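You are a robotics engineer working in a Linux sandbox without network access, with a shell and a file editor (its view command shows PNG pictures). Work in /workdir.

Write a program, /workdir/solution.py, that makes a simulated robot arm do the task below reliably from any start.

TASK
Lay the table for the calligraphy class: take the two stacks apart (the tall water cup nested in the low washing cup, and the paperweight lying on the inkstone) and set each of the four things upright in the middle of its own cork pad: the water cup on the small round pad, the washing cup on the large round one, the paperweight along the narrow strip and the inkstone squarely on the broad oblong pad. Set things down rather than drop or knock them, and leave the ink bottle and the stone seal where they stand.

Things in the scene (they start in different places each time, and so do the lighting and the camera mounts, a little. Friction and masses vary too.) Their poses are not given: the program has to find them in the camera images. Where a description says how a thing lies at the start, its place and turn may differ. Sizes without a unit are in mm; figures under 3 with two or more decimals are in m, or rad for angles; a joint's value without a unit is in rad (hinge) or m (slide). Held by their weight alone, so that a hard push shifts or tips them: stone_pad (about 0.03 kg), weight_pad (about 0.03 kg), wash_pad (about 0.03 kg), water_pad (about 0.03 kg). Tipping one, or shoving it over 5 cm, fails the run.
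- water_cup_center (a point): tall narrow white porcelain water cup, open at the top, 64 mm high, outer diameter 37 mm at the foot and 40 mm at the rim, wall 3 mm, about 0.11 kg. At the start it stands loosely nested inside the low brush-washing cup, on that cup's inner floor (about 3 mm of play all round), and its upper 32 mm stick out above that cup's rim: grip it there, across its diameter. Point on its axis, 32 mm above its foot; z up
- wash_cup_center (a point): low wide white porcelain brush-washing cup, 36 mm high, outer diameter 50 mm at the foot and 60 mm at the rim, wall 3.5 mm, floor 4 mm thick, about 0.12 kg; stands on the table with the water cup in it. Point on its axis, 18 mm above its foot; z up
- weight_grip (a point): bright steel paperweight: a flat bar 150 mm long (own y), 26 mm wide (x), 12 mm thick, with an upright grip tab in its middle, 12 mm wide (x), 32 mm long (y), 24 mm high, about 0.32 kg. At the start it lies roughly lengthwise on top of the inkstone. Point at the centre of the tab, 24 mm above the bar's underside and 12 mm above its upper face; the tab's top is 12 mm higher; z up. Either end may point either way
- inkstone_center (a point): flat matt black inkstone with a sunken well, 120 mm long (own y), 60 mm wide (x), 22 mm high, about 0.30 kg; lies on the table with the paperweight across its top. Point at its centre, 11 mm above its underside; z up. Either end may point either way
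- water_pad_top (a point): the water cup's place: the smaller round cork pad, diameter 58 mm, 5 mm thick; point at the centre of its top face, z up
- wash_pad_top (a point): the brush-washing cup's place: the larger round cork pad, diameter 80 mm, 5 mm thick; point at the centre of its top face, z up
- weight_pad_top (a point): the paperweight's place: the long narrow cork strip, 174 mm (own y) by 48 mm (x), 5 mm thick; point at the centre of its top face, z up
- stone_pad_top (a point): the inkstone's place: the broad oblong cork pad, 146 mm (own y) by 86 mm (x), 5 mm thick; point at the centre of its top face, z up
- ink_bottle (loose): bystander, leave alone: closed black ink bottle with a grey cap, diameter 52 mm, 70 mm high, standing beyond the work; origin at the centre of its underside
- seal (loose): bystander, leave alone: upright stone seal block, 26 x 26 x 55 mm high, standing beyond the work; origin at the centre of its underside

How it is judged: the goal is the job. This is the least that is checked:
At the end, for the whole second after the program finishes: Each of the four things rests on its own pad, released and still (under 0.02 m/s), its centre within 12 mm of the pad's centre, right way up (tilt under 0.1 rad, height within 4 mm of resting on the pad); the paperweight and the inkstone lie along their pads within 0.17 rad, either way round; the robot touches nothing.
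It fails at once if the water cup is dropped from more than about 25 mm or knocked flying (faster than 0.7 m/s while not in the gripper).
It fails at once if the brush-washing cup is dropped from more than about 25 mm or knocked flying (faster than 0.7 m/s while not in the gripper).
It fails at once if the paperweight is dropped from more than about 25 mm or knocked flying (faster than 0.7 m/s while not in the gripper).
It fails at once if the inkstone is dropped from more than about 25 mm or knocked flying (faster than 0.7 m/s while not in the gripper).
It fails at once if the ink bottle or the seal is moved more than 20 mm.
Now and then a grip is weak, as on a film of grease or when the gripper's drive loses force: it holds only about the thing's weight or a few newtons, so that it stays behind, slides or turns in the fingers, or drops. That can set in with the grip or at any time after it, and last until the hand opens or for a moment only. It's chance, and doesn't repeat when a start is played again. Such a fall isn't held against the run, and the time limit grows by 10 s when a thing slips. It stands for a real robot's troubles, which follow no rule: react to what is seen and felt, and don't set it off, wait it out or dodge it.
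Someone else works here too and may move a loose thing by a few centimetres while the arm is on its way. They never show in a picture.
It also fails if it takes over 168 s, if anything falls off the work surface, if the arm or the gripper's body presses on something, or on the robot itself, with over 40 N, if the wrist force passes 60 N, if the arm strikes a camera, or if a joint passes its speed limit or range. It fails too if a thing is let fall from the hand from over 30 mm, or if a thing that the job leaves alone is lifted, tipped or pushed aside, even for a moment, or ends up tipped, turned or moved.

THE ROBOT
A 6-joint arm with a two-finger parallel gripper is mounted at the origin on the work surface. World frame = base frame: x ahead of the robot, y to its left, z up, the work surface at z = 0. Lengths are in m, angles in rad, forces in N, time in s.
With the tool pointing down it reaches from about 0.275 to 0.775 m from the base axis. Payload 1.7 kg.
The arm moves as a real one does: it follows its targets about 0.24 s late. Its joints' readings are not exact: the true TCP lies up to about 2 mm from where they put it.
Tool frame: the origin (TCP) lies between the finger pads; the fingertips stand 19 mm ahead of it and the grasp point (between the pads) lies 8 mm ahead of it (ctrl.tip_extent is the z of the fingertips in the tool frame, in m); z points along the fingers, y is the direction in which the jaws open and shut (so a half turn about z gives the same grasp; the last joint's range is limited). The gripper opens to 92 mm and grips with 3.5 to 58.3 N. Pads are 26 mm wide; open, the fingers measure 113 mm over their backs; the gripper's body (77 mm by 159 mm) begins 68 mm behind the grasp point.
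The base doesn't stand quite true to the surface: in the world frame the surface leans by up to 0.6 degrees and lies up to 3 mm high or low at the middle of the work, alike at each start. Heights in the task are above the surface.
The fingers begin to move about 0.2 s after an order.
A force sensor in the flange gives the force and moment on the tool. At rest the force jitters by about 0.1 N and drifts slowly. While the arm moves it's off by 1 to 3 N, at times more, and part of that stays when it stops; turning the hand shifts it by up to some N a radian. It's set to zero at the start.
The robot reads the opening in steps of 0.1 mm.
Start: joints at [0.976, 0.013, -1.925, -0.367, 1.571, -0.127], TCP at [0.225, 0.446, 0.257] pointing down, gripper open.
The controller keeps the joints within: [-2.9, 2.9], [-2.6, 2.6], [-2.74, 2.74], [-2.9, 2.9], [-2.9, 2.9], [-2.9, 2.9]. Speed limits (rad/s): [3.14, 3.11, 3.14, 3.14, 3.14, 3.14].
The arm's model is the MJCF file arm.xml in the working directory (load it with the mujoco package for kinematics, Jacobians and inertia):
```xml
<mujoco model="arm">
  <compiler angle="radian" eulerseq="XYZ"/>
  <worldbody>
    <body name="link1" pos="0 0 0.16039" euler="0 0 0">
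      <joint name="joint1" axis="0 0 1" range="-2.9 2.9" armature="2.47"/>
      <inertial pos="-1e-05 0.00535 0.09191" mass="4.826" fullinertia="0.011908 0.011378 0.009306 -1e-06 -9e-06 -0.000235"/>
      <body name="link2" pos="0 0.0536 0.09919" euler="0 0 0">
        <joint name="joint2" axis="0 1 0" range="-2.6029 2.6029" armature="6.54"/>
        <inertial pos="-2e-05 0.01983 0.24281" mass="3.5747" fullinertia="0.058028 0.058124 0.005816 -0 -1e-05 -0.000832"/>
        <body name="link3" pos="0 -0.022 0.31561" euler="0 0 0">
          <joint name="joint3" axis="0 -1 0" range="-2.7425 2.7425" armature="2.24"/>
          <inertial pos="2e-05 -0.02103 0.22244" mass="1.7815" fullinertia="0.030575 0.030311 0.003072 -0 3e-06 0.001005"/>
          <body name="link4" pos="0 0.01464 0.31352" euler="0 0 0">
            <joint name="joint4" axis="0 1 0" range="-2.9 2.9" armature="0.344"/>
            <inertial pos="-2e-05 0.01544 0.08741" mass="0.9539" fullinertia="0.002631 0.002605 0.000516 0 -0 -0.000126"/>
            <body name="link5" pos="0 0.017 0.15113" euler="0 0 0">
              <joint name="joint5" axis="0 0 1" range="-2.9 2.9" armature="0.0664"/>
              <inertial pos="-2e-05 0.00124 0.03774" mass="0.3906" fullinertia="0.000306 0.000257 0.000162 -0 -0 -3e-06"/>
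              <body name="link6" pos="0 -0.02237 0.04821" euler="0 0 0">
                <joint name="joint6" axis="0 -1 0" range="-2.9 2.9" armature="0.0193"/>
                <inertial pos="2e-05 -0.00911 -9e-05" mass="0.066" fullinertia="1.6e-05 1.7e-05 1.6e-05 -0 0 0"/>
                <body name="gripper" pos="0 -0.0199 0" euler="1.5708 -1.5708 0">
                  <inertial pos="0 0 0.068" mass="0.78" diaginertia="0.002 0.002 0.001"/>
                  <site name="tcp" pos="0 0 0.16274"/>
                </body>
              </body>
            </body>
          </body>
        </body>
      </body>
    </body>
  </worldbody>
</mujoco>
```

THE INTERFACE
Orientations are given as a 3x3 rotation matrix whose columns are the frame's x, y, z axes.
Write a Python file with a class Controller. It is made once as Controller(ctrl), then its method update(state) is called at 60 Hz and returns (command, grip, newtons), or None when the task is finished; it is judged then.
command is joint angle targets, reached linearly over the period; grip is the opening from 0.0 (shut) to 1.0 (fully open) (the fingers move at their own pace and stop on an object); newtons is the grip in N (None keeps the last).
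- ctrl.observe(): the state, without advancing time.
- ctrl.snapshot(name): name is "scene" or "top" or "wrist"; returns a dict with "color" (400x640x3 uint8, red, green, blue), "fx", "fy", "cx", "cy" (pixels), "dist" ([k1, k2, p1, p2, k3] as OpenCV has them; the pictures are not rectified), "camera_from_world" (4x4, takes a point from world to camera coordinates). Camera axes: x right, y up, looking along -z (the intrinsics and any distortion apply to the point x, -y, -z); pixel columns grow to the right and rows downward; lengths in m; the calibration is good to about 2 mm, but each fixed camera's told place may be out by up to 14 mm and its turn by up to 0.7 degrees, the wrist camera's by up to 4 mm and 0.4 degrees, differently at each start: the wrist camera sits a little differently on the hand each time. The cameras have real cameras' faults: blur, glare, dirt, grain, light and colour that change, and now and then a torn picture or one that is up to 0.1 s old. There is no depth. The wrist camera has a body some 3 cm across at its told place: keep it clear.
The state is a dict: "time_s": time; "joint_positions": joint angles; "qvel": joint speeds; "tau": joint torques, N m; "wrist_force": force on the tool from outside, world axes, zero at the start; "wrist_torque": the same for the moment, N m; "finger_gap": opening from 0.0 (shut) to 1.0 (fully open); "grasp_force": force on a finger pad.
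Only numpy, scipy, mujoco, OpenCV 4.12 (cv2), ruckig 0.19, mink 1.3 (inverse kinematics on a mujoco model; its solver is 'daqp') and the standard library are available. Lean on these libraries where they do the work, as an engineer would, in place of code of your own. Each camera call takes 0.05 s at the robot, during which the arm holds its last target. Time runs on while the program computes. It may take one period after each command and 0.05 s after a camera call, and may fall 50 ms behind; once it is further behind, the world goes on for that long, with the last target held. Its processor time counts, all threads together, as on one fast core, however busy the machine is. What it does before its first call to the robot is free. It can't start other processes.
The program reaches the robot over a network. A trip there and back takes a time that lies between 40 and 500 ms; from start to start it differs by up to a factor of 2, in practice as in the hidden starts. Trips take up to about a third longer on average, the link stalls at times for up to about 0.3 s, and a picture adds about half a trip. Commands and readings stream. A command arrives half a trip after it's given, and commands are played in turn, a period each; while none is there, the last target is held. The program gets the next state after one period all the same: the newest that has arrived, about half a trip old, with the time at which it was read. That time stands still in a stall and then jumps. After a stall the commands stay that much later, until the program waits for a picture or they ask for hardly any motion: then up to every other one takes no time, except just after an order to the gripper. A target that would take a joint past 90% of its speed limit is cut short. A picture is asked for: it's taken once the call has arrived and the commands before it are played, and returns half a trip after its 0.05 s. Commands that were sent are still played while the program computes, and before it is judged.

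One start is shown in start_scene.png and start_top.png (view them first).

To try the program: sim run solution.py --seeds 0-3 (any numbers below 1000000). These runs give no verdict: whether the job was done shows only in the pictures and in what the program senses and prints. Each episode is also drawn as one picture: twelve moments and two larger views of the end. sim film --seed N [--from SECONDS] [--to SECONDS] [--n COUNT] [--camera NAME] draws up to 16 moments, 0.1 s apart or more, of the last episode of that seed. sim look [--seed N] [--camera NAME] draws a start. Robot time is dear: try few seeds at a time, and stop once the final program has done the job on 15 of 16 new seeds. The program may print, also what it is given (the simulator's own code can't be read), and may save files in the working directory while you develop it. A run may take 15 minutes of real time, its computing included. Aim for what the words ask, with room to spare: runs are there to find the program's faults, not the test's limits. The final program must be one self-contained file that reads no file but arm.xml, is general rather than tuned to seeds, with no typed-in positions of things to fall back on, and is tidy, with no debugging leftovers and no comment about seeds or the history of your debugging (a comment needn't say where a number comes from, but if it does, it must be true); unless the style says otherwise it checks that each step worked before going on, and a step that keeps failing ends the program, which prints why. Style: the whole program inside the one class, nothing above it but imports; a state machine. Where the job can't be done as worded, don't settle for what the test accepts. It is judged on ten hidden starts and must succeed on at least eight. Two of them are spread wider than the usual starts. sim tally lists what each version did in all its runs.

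View /workdir/start_scene.png

View /workdir/start_top.png

```bash
cd /workdir; ls -la; cat arm.xml | head -5; sim --help; nproc; python -V; pip list 2>/dev/null
```

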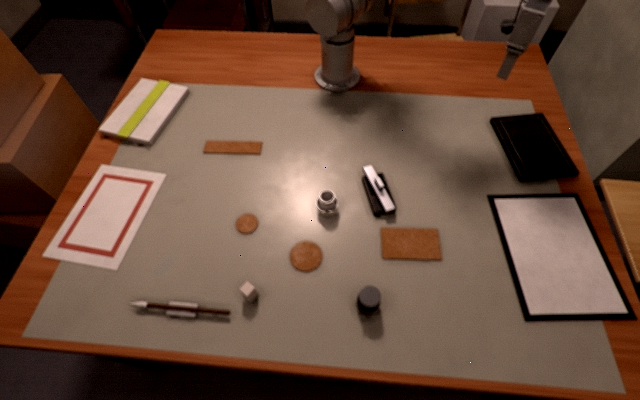

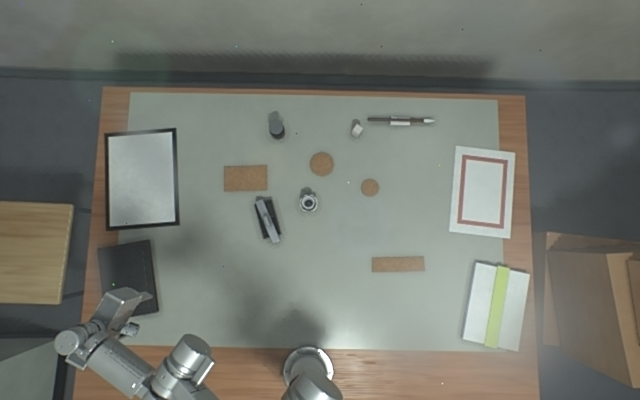

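```text
total 624
drwxr-xr-x  3 agent agent   4096 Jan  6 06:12 .
drwxr-xr-x 23 root  root    4096 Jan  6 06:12 ..
-rw-r--r--  1 agent agent   2080 Jan  1  1970 arm.xml
drwxr-xr-x  2 agent agent   4096 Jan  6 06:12 pics
-rw-r--r--  1 agent agent 363666 Jan  1  1970 start_scene.png
-rw-r--r--  1 agent agent 257194 Jan  1  1970 start_top.png
<mujoco model="arm">
  <compiler angle="radian" eulerseq="XYZ"/>
  <worldbody>
    <body name="link1" pos="0 0 0.16039" euler="0 0 0">
      <joint name="joint1" axis="0 0 1" range="-2.9 2.9" armature="2.47"/>
usage: sim [-h] {run,look,film,tally} ...

positional arguments:
  {run,look,film,tally}

options:
  -h, --help            show this help message and exit
4
Python 3.13.15
```

```bash
cd /workdir; for c in run look film tally; do sim $c --help; done; ls pics; for s in 1 2 3 4 5 6; do sim look --seed $s --camera top; done; sim look --seed 1 --camera wrist; python -c "import PIL, matplotlib"
```

```text
usage: sim run [-h] [--seeds SEEDS] [--film] program

positional arguments:
  program

options:
  -h, --help     show this help message and exit
  --seeds SEEDS
  --film
usage: sim look [-h] [--seed SEED] [--camera CAMERA]

options:
  -h, --help       show this help message and exit
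  --seed SEED
  --camera CAMERA
usage: sim film [-h] [--seed SEED] [--from START] [--to STOP] [--n N]
                [--camera CAMERA]

options:
  -h, --help       show this help message and exit
  --seed SEED
  --from START
  --to STOP
  --n N
  --camera CAMERA
usage: sim tally [-h] [program]

positional arguments:
  program

options:
  -h, --help  show this help message and exit
picture: /workdir/pics/look_1.png
picture: /workdir/pics/look_2.png
picture: /workdir/pics/look_3.png
picture: /workdir/pics/look_4.png
picture: /workdir/pics/look_5.png
picture: /workdir/pics/look_6.png
picture: /workdir/pics/look_7.png
Traceback (most recent call last):
  File "<string>", line 1, in <module>
    import PIL, matplotlib
ModuleNotFoundError: No module named 'matplotlib'
```

```bash
cd /workdir; python -c "
import cv2,numpy as np
im=[cv2.imread(f'pics/look_{i}.png') for i in range(1,8)]
print([i.shape for i in im])
cv2.imwrite('m.png',np.vstack([np.hstack(im[i:i+2]) for i in (0,2,4)]))"
```

View /workdir/m.png

View /workdir/pics/look_7.png

```text
[(400, 640, 3), (400, 640, 3), (400, 640, 3), (400, 640, 3), (400, 640, 3), (400, 640, 3), (400, 640, 3)]
```

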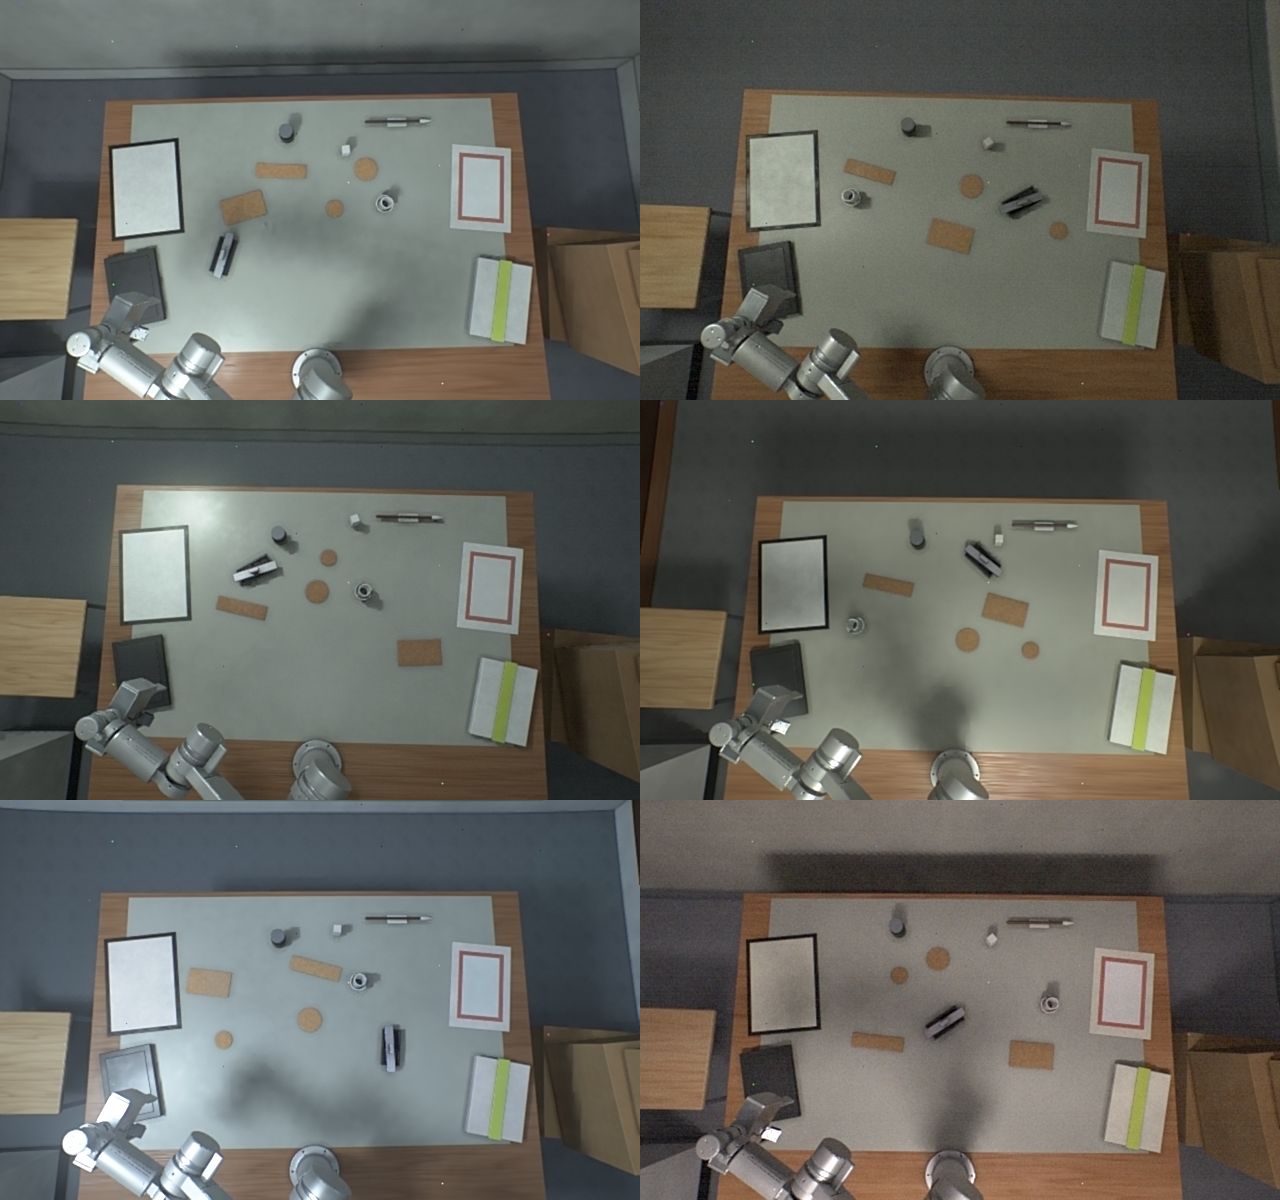

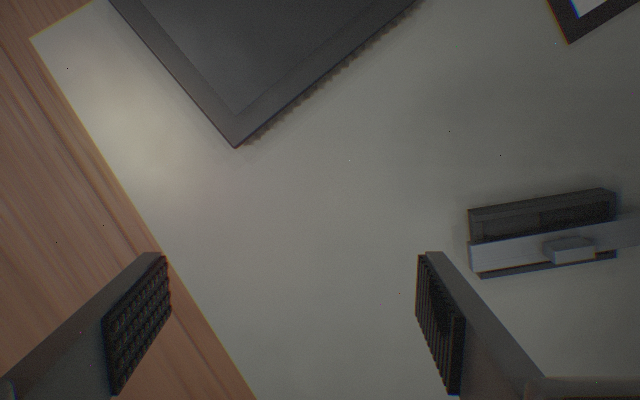

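```bash
cd /workdir; mkdir -p d; cat > probe.py <<'E'
import numpy as np, mujoco, pickle, time
class Controller:
    def __init__(s,ctrl):
        s.c=ctrl; s.m=mujoco.MjModel.from_xml_path('arm.xml'); s.d=mujoco.MjData(s.m)
        np.set_printoptions(precision=4,suppress=True)
        st=ctrl.observe(); print(st, ctrl.tip_extent, [a for a in dir(ctrl) if a[0]!='_'])
        s.d.qpos[:]=st['joint_positions']; mujoco.mj_kinematics(s.m,s.d)
        T=np.eye(4);T[:3,:3]=s.d.site_xmat[0].reshape(3,3);T[:3,3]=s.d.site_xpos[0]
        print(T)
        for n in ('top','scene','wrist'):
            p=ctrl.snapshot(n); print(n,{k:v for k,v in p.items() if k not in('color','camera_from_world')})
            W=np.linalg.inv(p['camera_from_world']);print(W, ctrl.observe()['time_s'])
        print(np.linalg.inv(T)@W)
    def update(s,st): return None
E
sim run probe.py --seeds 0
```

```text
seed 0: ran (1.79 s)
  peaks (forces smoothed over 0.04 s; joint_speed as a share of its limit): {'wrist_N': 0.03, 'joint_speed': 0.0}
  printed:
    {'time_s': 0.0, 'joint_positions': array([ 0.9762,  0.0133, -1.926 , -0.3672,  1.5708, -0.1268]), 'qvel': array([ 0.0017, -0.0007, -0.0041, -0.0016, -0.0027, -0.0004]), 'tau': array([ -0.0277, -13.379 ,  15.5154,  -3.192 ,  -0.0069,   0.0095]), 'wrist_force': array([0., 0., 0.]), 'wrist_torque': array([-0.0001, -0.0008,  0.0005]), 'grasp_force': 0.0, 'finger_gap': 0.9995866869697629} 0.019 ['MotionError', 'observe', 'snapshot', 'tip_extent']
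    [[ 0.4509  0.8926 -0.0007  0.2253]
     [ 0.8926 -0.4509 -0.0011  0.4461]
     [-0.0013 -0.0002 -1.      0.257 ]
     [ 0.      0.      0.      1.    ]]
    top {'fx': 355.4888888888889, 'fy': 355.4888888888889, 'cx': 319.5, 'cy': 199.5, 'dist': array([-0.05,  0.06,  0.  ,  0.  ,  0.  ])}
    [[-0.013   0.9917 -0.1282  0.4164]
     [-0.9999 -0.0133 -0.0014 -0.0285]
     [-0.0031  0.1282  0.9917  1.1904]
     [ 0.      0.      0.      1.    ]] 0.1333
    scene {'fx': 360.09444444444443, 'fy': 359.6388888888889, 'cx': 323.3777777777778, 'cy': 199.73888888888888, 'dist': array([-0.0562,  0.0644,  0.0006,  0.0008, -0.0208])}
    [[-0.1351 -0.8382  0.5283  1.0386]
     [ 0.9907 -0.1228  0.0583  0.0439]
     [ 0.016   0.5313  0.847   0.8521]
     [ 0.      0.      0.      1.    ]] 0.2667
    wrist {'fx': 461.42, 'fy': 461.4, 'cx': 320.74, 'cy': 205.12, 'dist': array([ 0.0055, -0.0467, -0.0002, -0.0003,  0.0321])}
    [[ 0.8927  0.4358  0.1146  0.2641]
     [-0.4506  0.8637  0.2259  0.5068]
     [-0.0005 -0.2533  0.9674  0.4007]
     [ 0.      0.      0.      1.    ]] 0.45
    [[ 0.0004  0.9677  0.2521  0.0715]
     [ 1.     -0.0005  0.0003  0.0072]
     [ 0.0004  0.2521 -0.9677 -0.1438]
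     [ 0.      0.      0.      1.    ]]
1 run
```

```bash
cd /workdir; for s in $(seq 7 24); do sim look --seed $s --camera top >/dev/null; done; ls pics; python -c "
import cv2,numpy as np
ids=list(range(8,26))
im=[cv2.resize(cv2.imread(f'pics/look_{i}.png')[85:315,150:480],None,fx=1.6,fy=1.6,interpolation=cv2.INTER_CUBIC) for i in ids]
cv2.imwrite('m.png',np.vstack([np.hstack(im[i:i+3]) for i in (0,3,6)]))
cv2.imwrite('m2.png',np.vstack([np.hstack(im[i:i+3]) for i in (9,12,15)]))"
```

View /workdir/m.png

View /workdir/m2.png

```text
look_1.png
look_10.png
look_11.png
look_12.png
look_13.png
look_14.png
look_15.png
look_16.png
look_17.png
look_18.png
look_19.png
look_2.png
look_20.png
look_21.png
look_22.png
look_23.png
look_24.png
look_25.png
look_3.png
look_4.png
look_5.png
look_6.png
look_7.png
look_8.png
look_9.png
```

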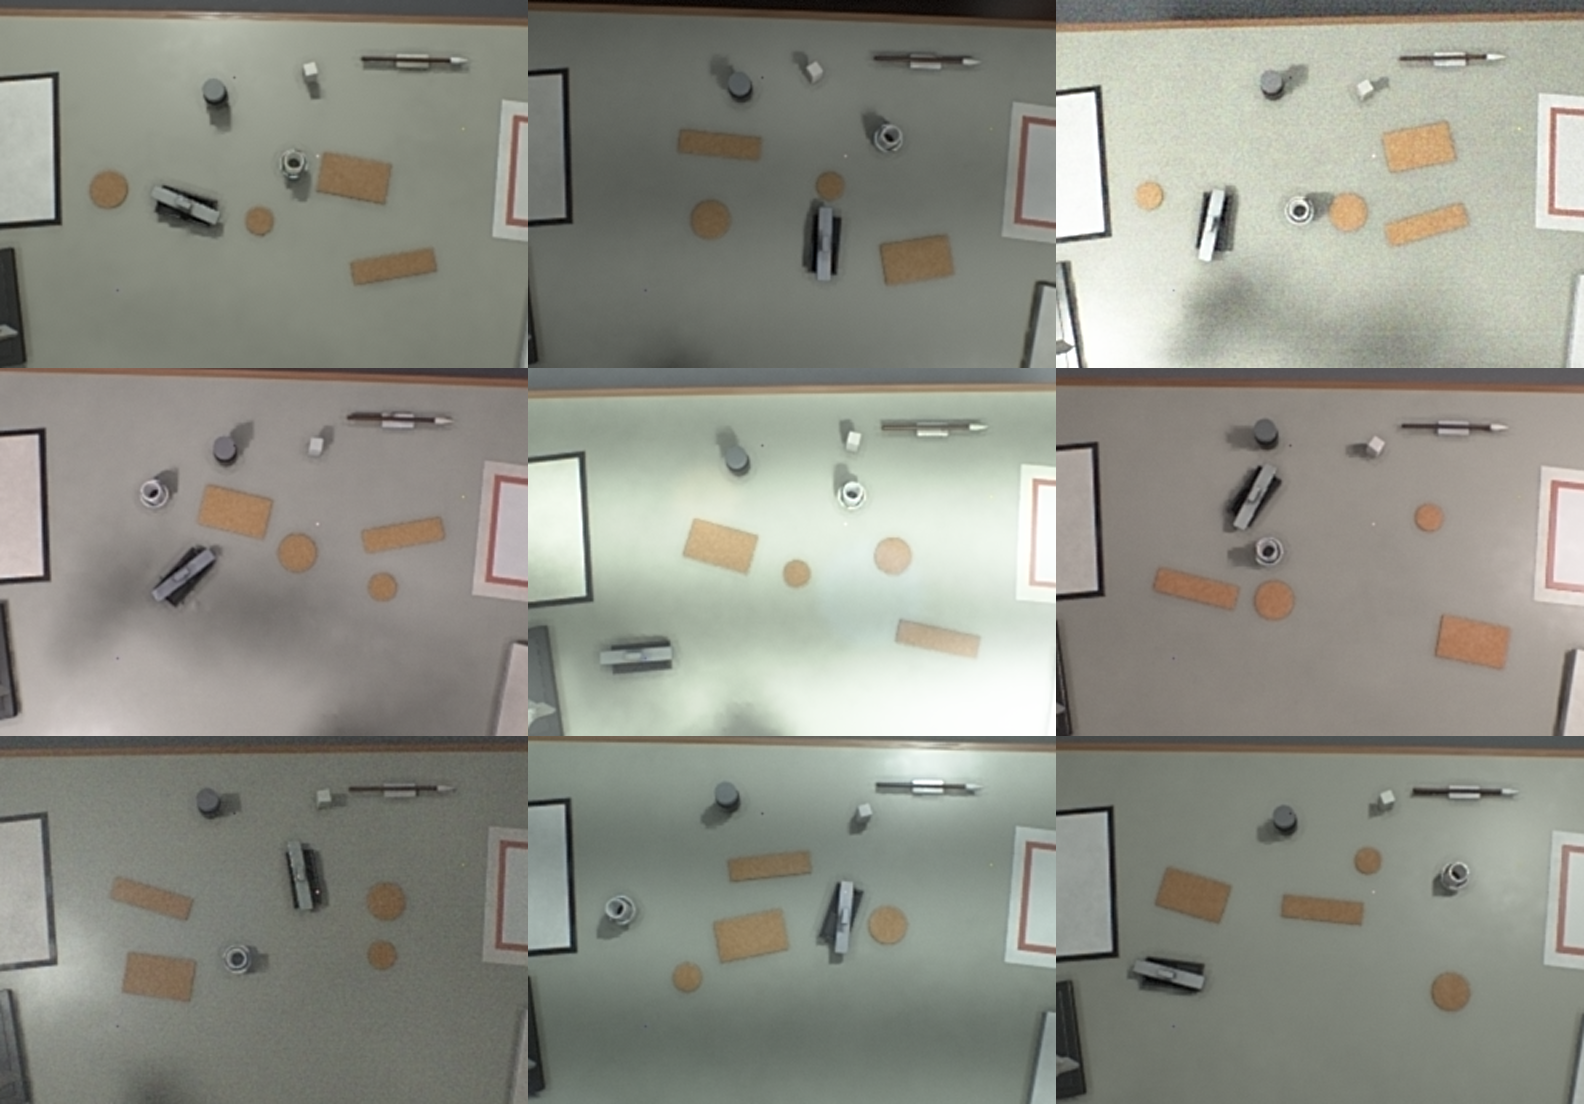

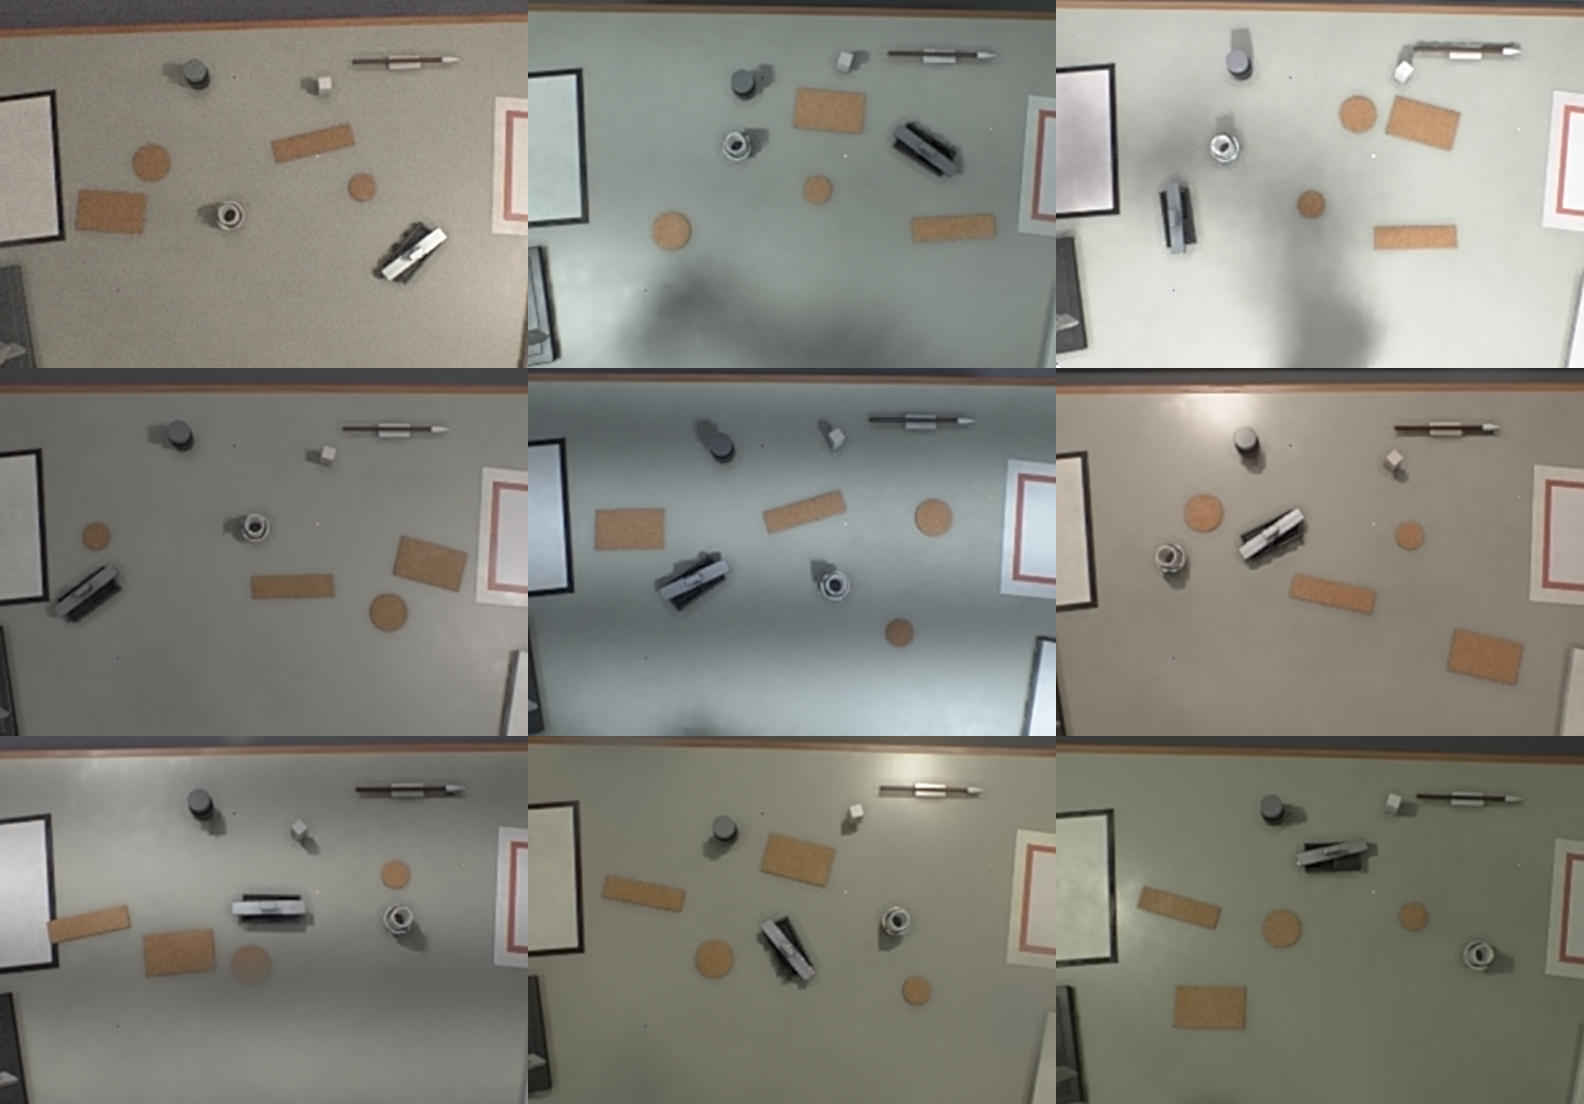

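```bash
cd /workdir; cat > probe.py <<'E'
import numpy as np, mujoco, pickle, time, cv2, mink, ruckig
class Controller:
    DT=1/60
    def __init__(s,ctrl):
        s.c=ctrl; s.m=mujoco.MjModel.from_xml_path('arm.xml'); s.d=mujoco.MjData(s.m)
        s.cfg=mink.Configuration(s.m); s.task=mink.FrameTask('tcp','site',1.0,1.0)
        s.st=ctrl.observe(); s.q=s.st['joint_positions'].copy(); s.cfg.update(s.q)
        T=s.fk(s.q); s.pose=np.r_[T[:3,3],np.arctan2(T[1,0],T[0,0])]; s.g=1.0
        s.gen=s.run(); s.pics=[]; s.log=[]
    def fk(s,q):
        s.d.qpos[:]=q; mujoco.mj_kinematics(s.m,s.d)
        T=np.eye(4);T[:3,:3]=s.d.site_xmat[0].reshape(3,3);T[:3,3]=s.d.site_xpos[0];return T
    def ik(s,p):
        c,n=np.cos(p[3]),np.sin(p[3]);T=np.array([[c,n,0,p[0]],[n,-c,0,p[1]],[0,0,-1,p[2]],[0,0,0,1]])
        s.task.set_target(mink.SE3.from_matrix(T))
        for _ in range(2): s.cfg.integrate_inplace(mink.solve_ik(s.cfg,[s.task],1.0,'daqp',1e-8,limits=[]),1.0)
        s.q=s.cfg.q.copy(); s.pose=np.array(p)
    def move(s,p):
        i=ruckig.InputParameter(4);i.current_position=list(s.pose);i.target_position=list(p)
        i.max_velocity=[.35,.35,.25,1.6];i.max_acceleration=[.8,.8,.8,4];i.max_jerk=[4,4,4,20];i.synchronization=ruckig.Synchronization.Phase
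        t=ruckig.Trajectory(4);ruckig.Ruckig(4).calculate(i,t)
        for k in range(int(t.duration/s.DT)+1):
            s.ik(t.at_time(min((k+1)*s.DT,t.duration))[0]);yield
    def wait(s,t):
        for _ in range(int(t*60)): yield
    def snap(s,n,tag):
        p=s.c.snapshot(n);p['st']=s.c.observe();p['T']=s.fk(p['st']['joint_positions']);p['tag']=tag;p['pose']=s.pose.copy();s.pics.append(p);return p
    def run(s):
        p=s.snap('top','top');s.snap('scene','scene');s.snap('wrist','start')
        X,Y=np.meshgrid(np.arange(.25,.68,.002),np.arange(-.40,.40,.002),indexing='ij')
        C=p['camera_from_world'];P=(np.c_[X.ravel(),Y.ravel(),X.ravel()*0+.01]@C[:3,:3].T+C[:3,3])*[1,-1,-1]
        uv=cv2.projectPoints(P,np.zeros(3),np.zeros(3),np.array([[p['fx'],0,p['cx']],[0,p['fy'],p['cy']],[0,0,1]]),p['dist'])[0].reshape(*X.shape,2).astype('f4')
        o=np.log(cv2.remap(p['color'],uv,None,1).astype('f4')+8)
        ch=cv2.GaussianBlur(o[...,0]-o[...,2],(0,0),1.5);ch-=np.median(ch)
        m=(ch>.25).astype('u1');n,l,stt,ce=cv2.connectedComponentsWithStats(m)
        tg=[('pad',.25+c[1]*.002,-.4+c[0]*.002) for c,a in zip(ce[1:],stt[1:,4]) if a>300]
        g=o.mean(2);e=np.abs(cv2.GaussianBlur(g,(0,0),1)-cv2.GaussianBlur(g,(0,0),3));e[cv2.dilate(m,np.ones((9,9)))>0]=0
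        e=cv2.GaussianBlur(e,(0,0),9)
        for k in range(2):
            i,j=np.unravel_index(e.argmax(),e.shape);tg.append(('obj',X[i,j],Y[i,j]));e[np.hypot(X-X[i,j],Y-Y[i,j])<.1]=0
        tg.sort(key=lambda t:-t[2])
        for k,(n,x,y) in enumerate(tg):
            a=np.arctan2(y,x)
            views=[(0,.14,0)] if n=='pad' else [(0,.15,0),(-1.3,.10,0),(1.3,.10,0)]
            if k==2 and n=='pad': views=[(0,.14,0),(-1.5,.14,0),(1.5,.14,0)]
            for dy,z,_ in views:
                yield from s.move([x-.02*np.cos(a+dy),y-.02*np.sin(a+dy),z,a+dy]);yield from s.wait(.7)
                s.snap('wrist',f'{n}{k}')
        s.snap('top','topend');s.snap('scene','sceneend')
        pickle.dump((s.pics,s.log),open(f'd/p_{int(time.time()*1000)}.pk','wb'))
    def update(s,st):
        s.st=st; s.log.append((st,s.q.copy(),s.pose.copy()))
        try: next(s.gen)
        except StopIteration: return None
        return s.q,s.g,None
E
sim run probe.py --seeds 11,19,22 ; ls d
```

```text
seed 11: ran (27.42 s, 0.35 s of it while the program computed)
  peaks (forces smoothed over 0.04 s; joint_speed as a share of its limit): {'wrist_N': 0.72, 'joint_speed': 0.52}
seed 19: ran (26.78 s, 0.3 s of it while the program computed)
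  peaks (forces smoothed over 0.04 s; joint_speed as a share of its limit): {'wrist_N': 1.13, 'joint_speed': 0.52}
seed 22: ran (23.63 s, 0.13 s of it while the program computed)
  peaks (forces smoothed over 0.04 s; joint_speed as a share of its limit): {'wrist_N': 0.81, 'joint_speed': 0.52}
seed 11 drawn, picture: /workdir/pics/film_4_11.png
seed 19 drawn, picture: /workdir/pics/film_4_19.png
seed 22 drawn, picture: /workdir/pics/film_4_22.png
3 run
p_1799216190079.pk
p_1799216191506.pk
p_1799216193003.pk
```

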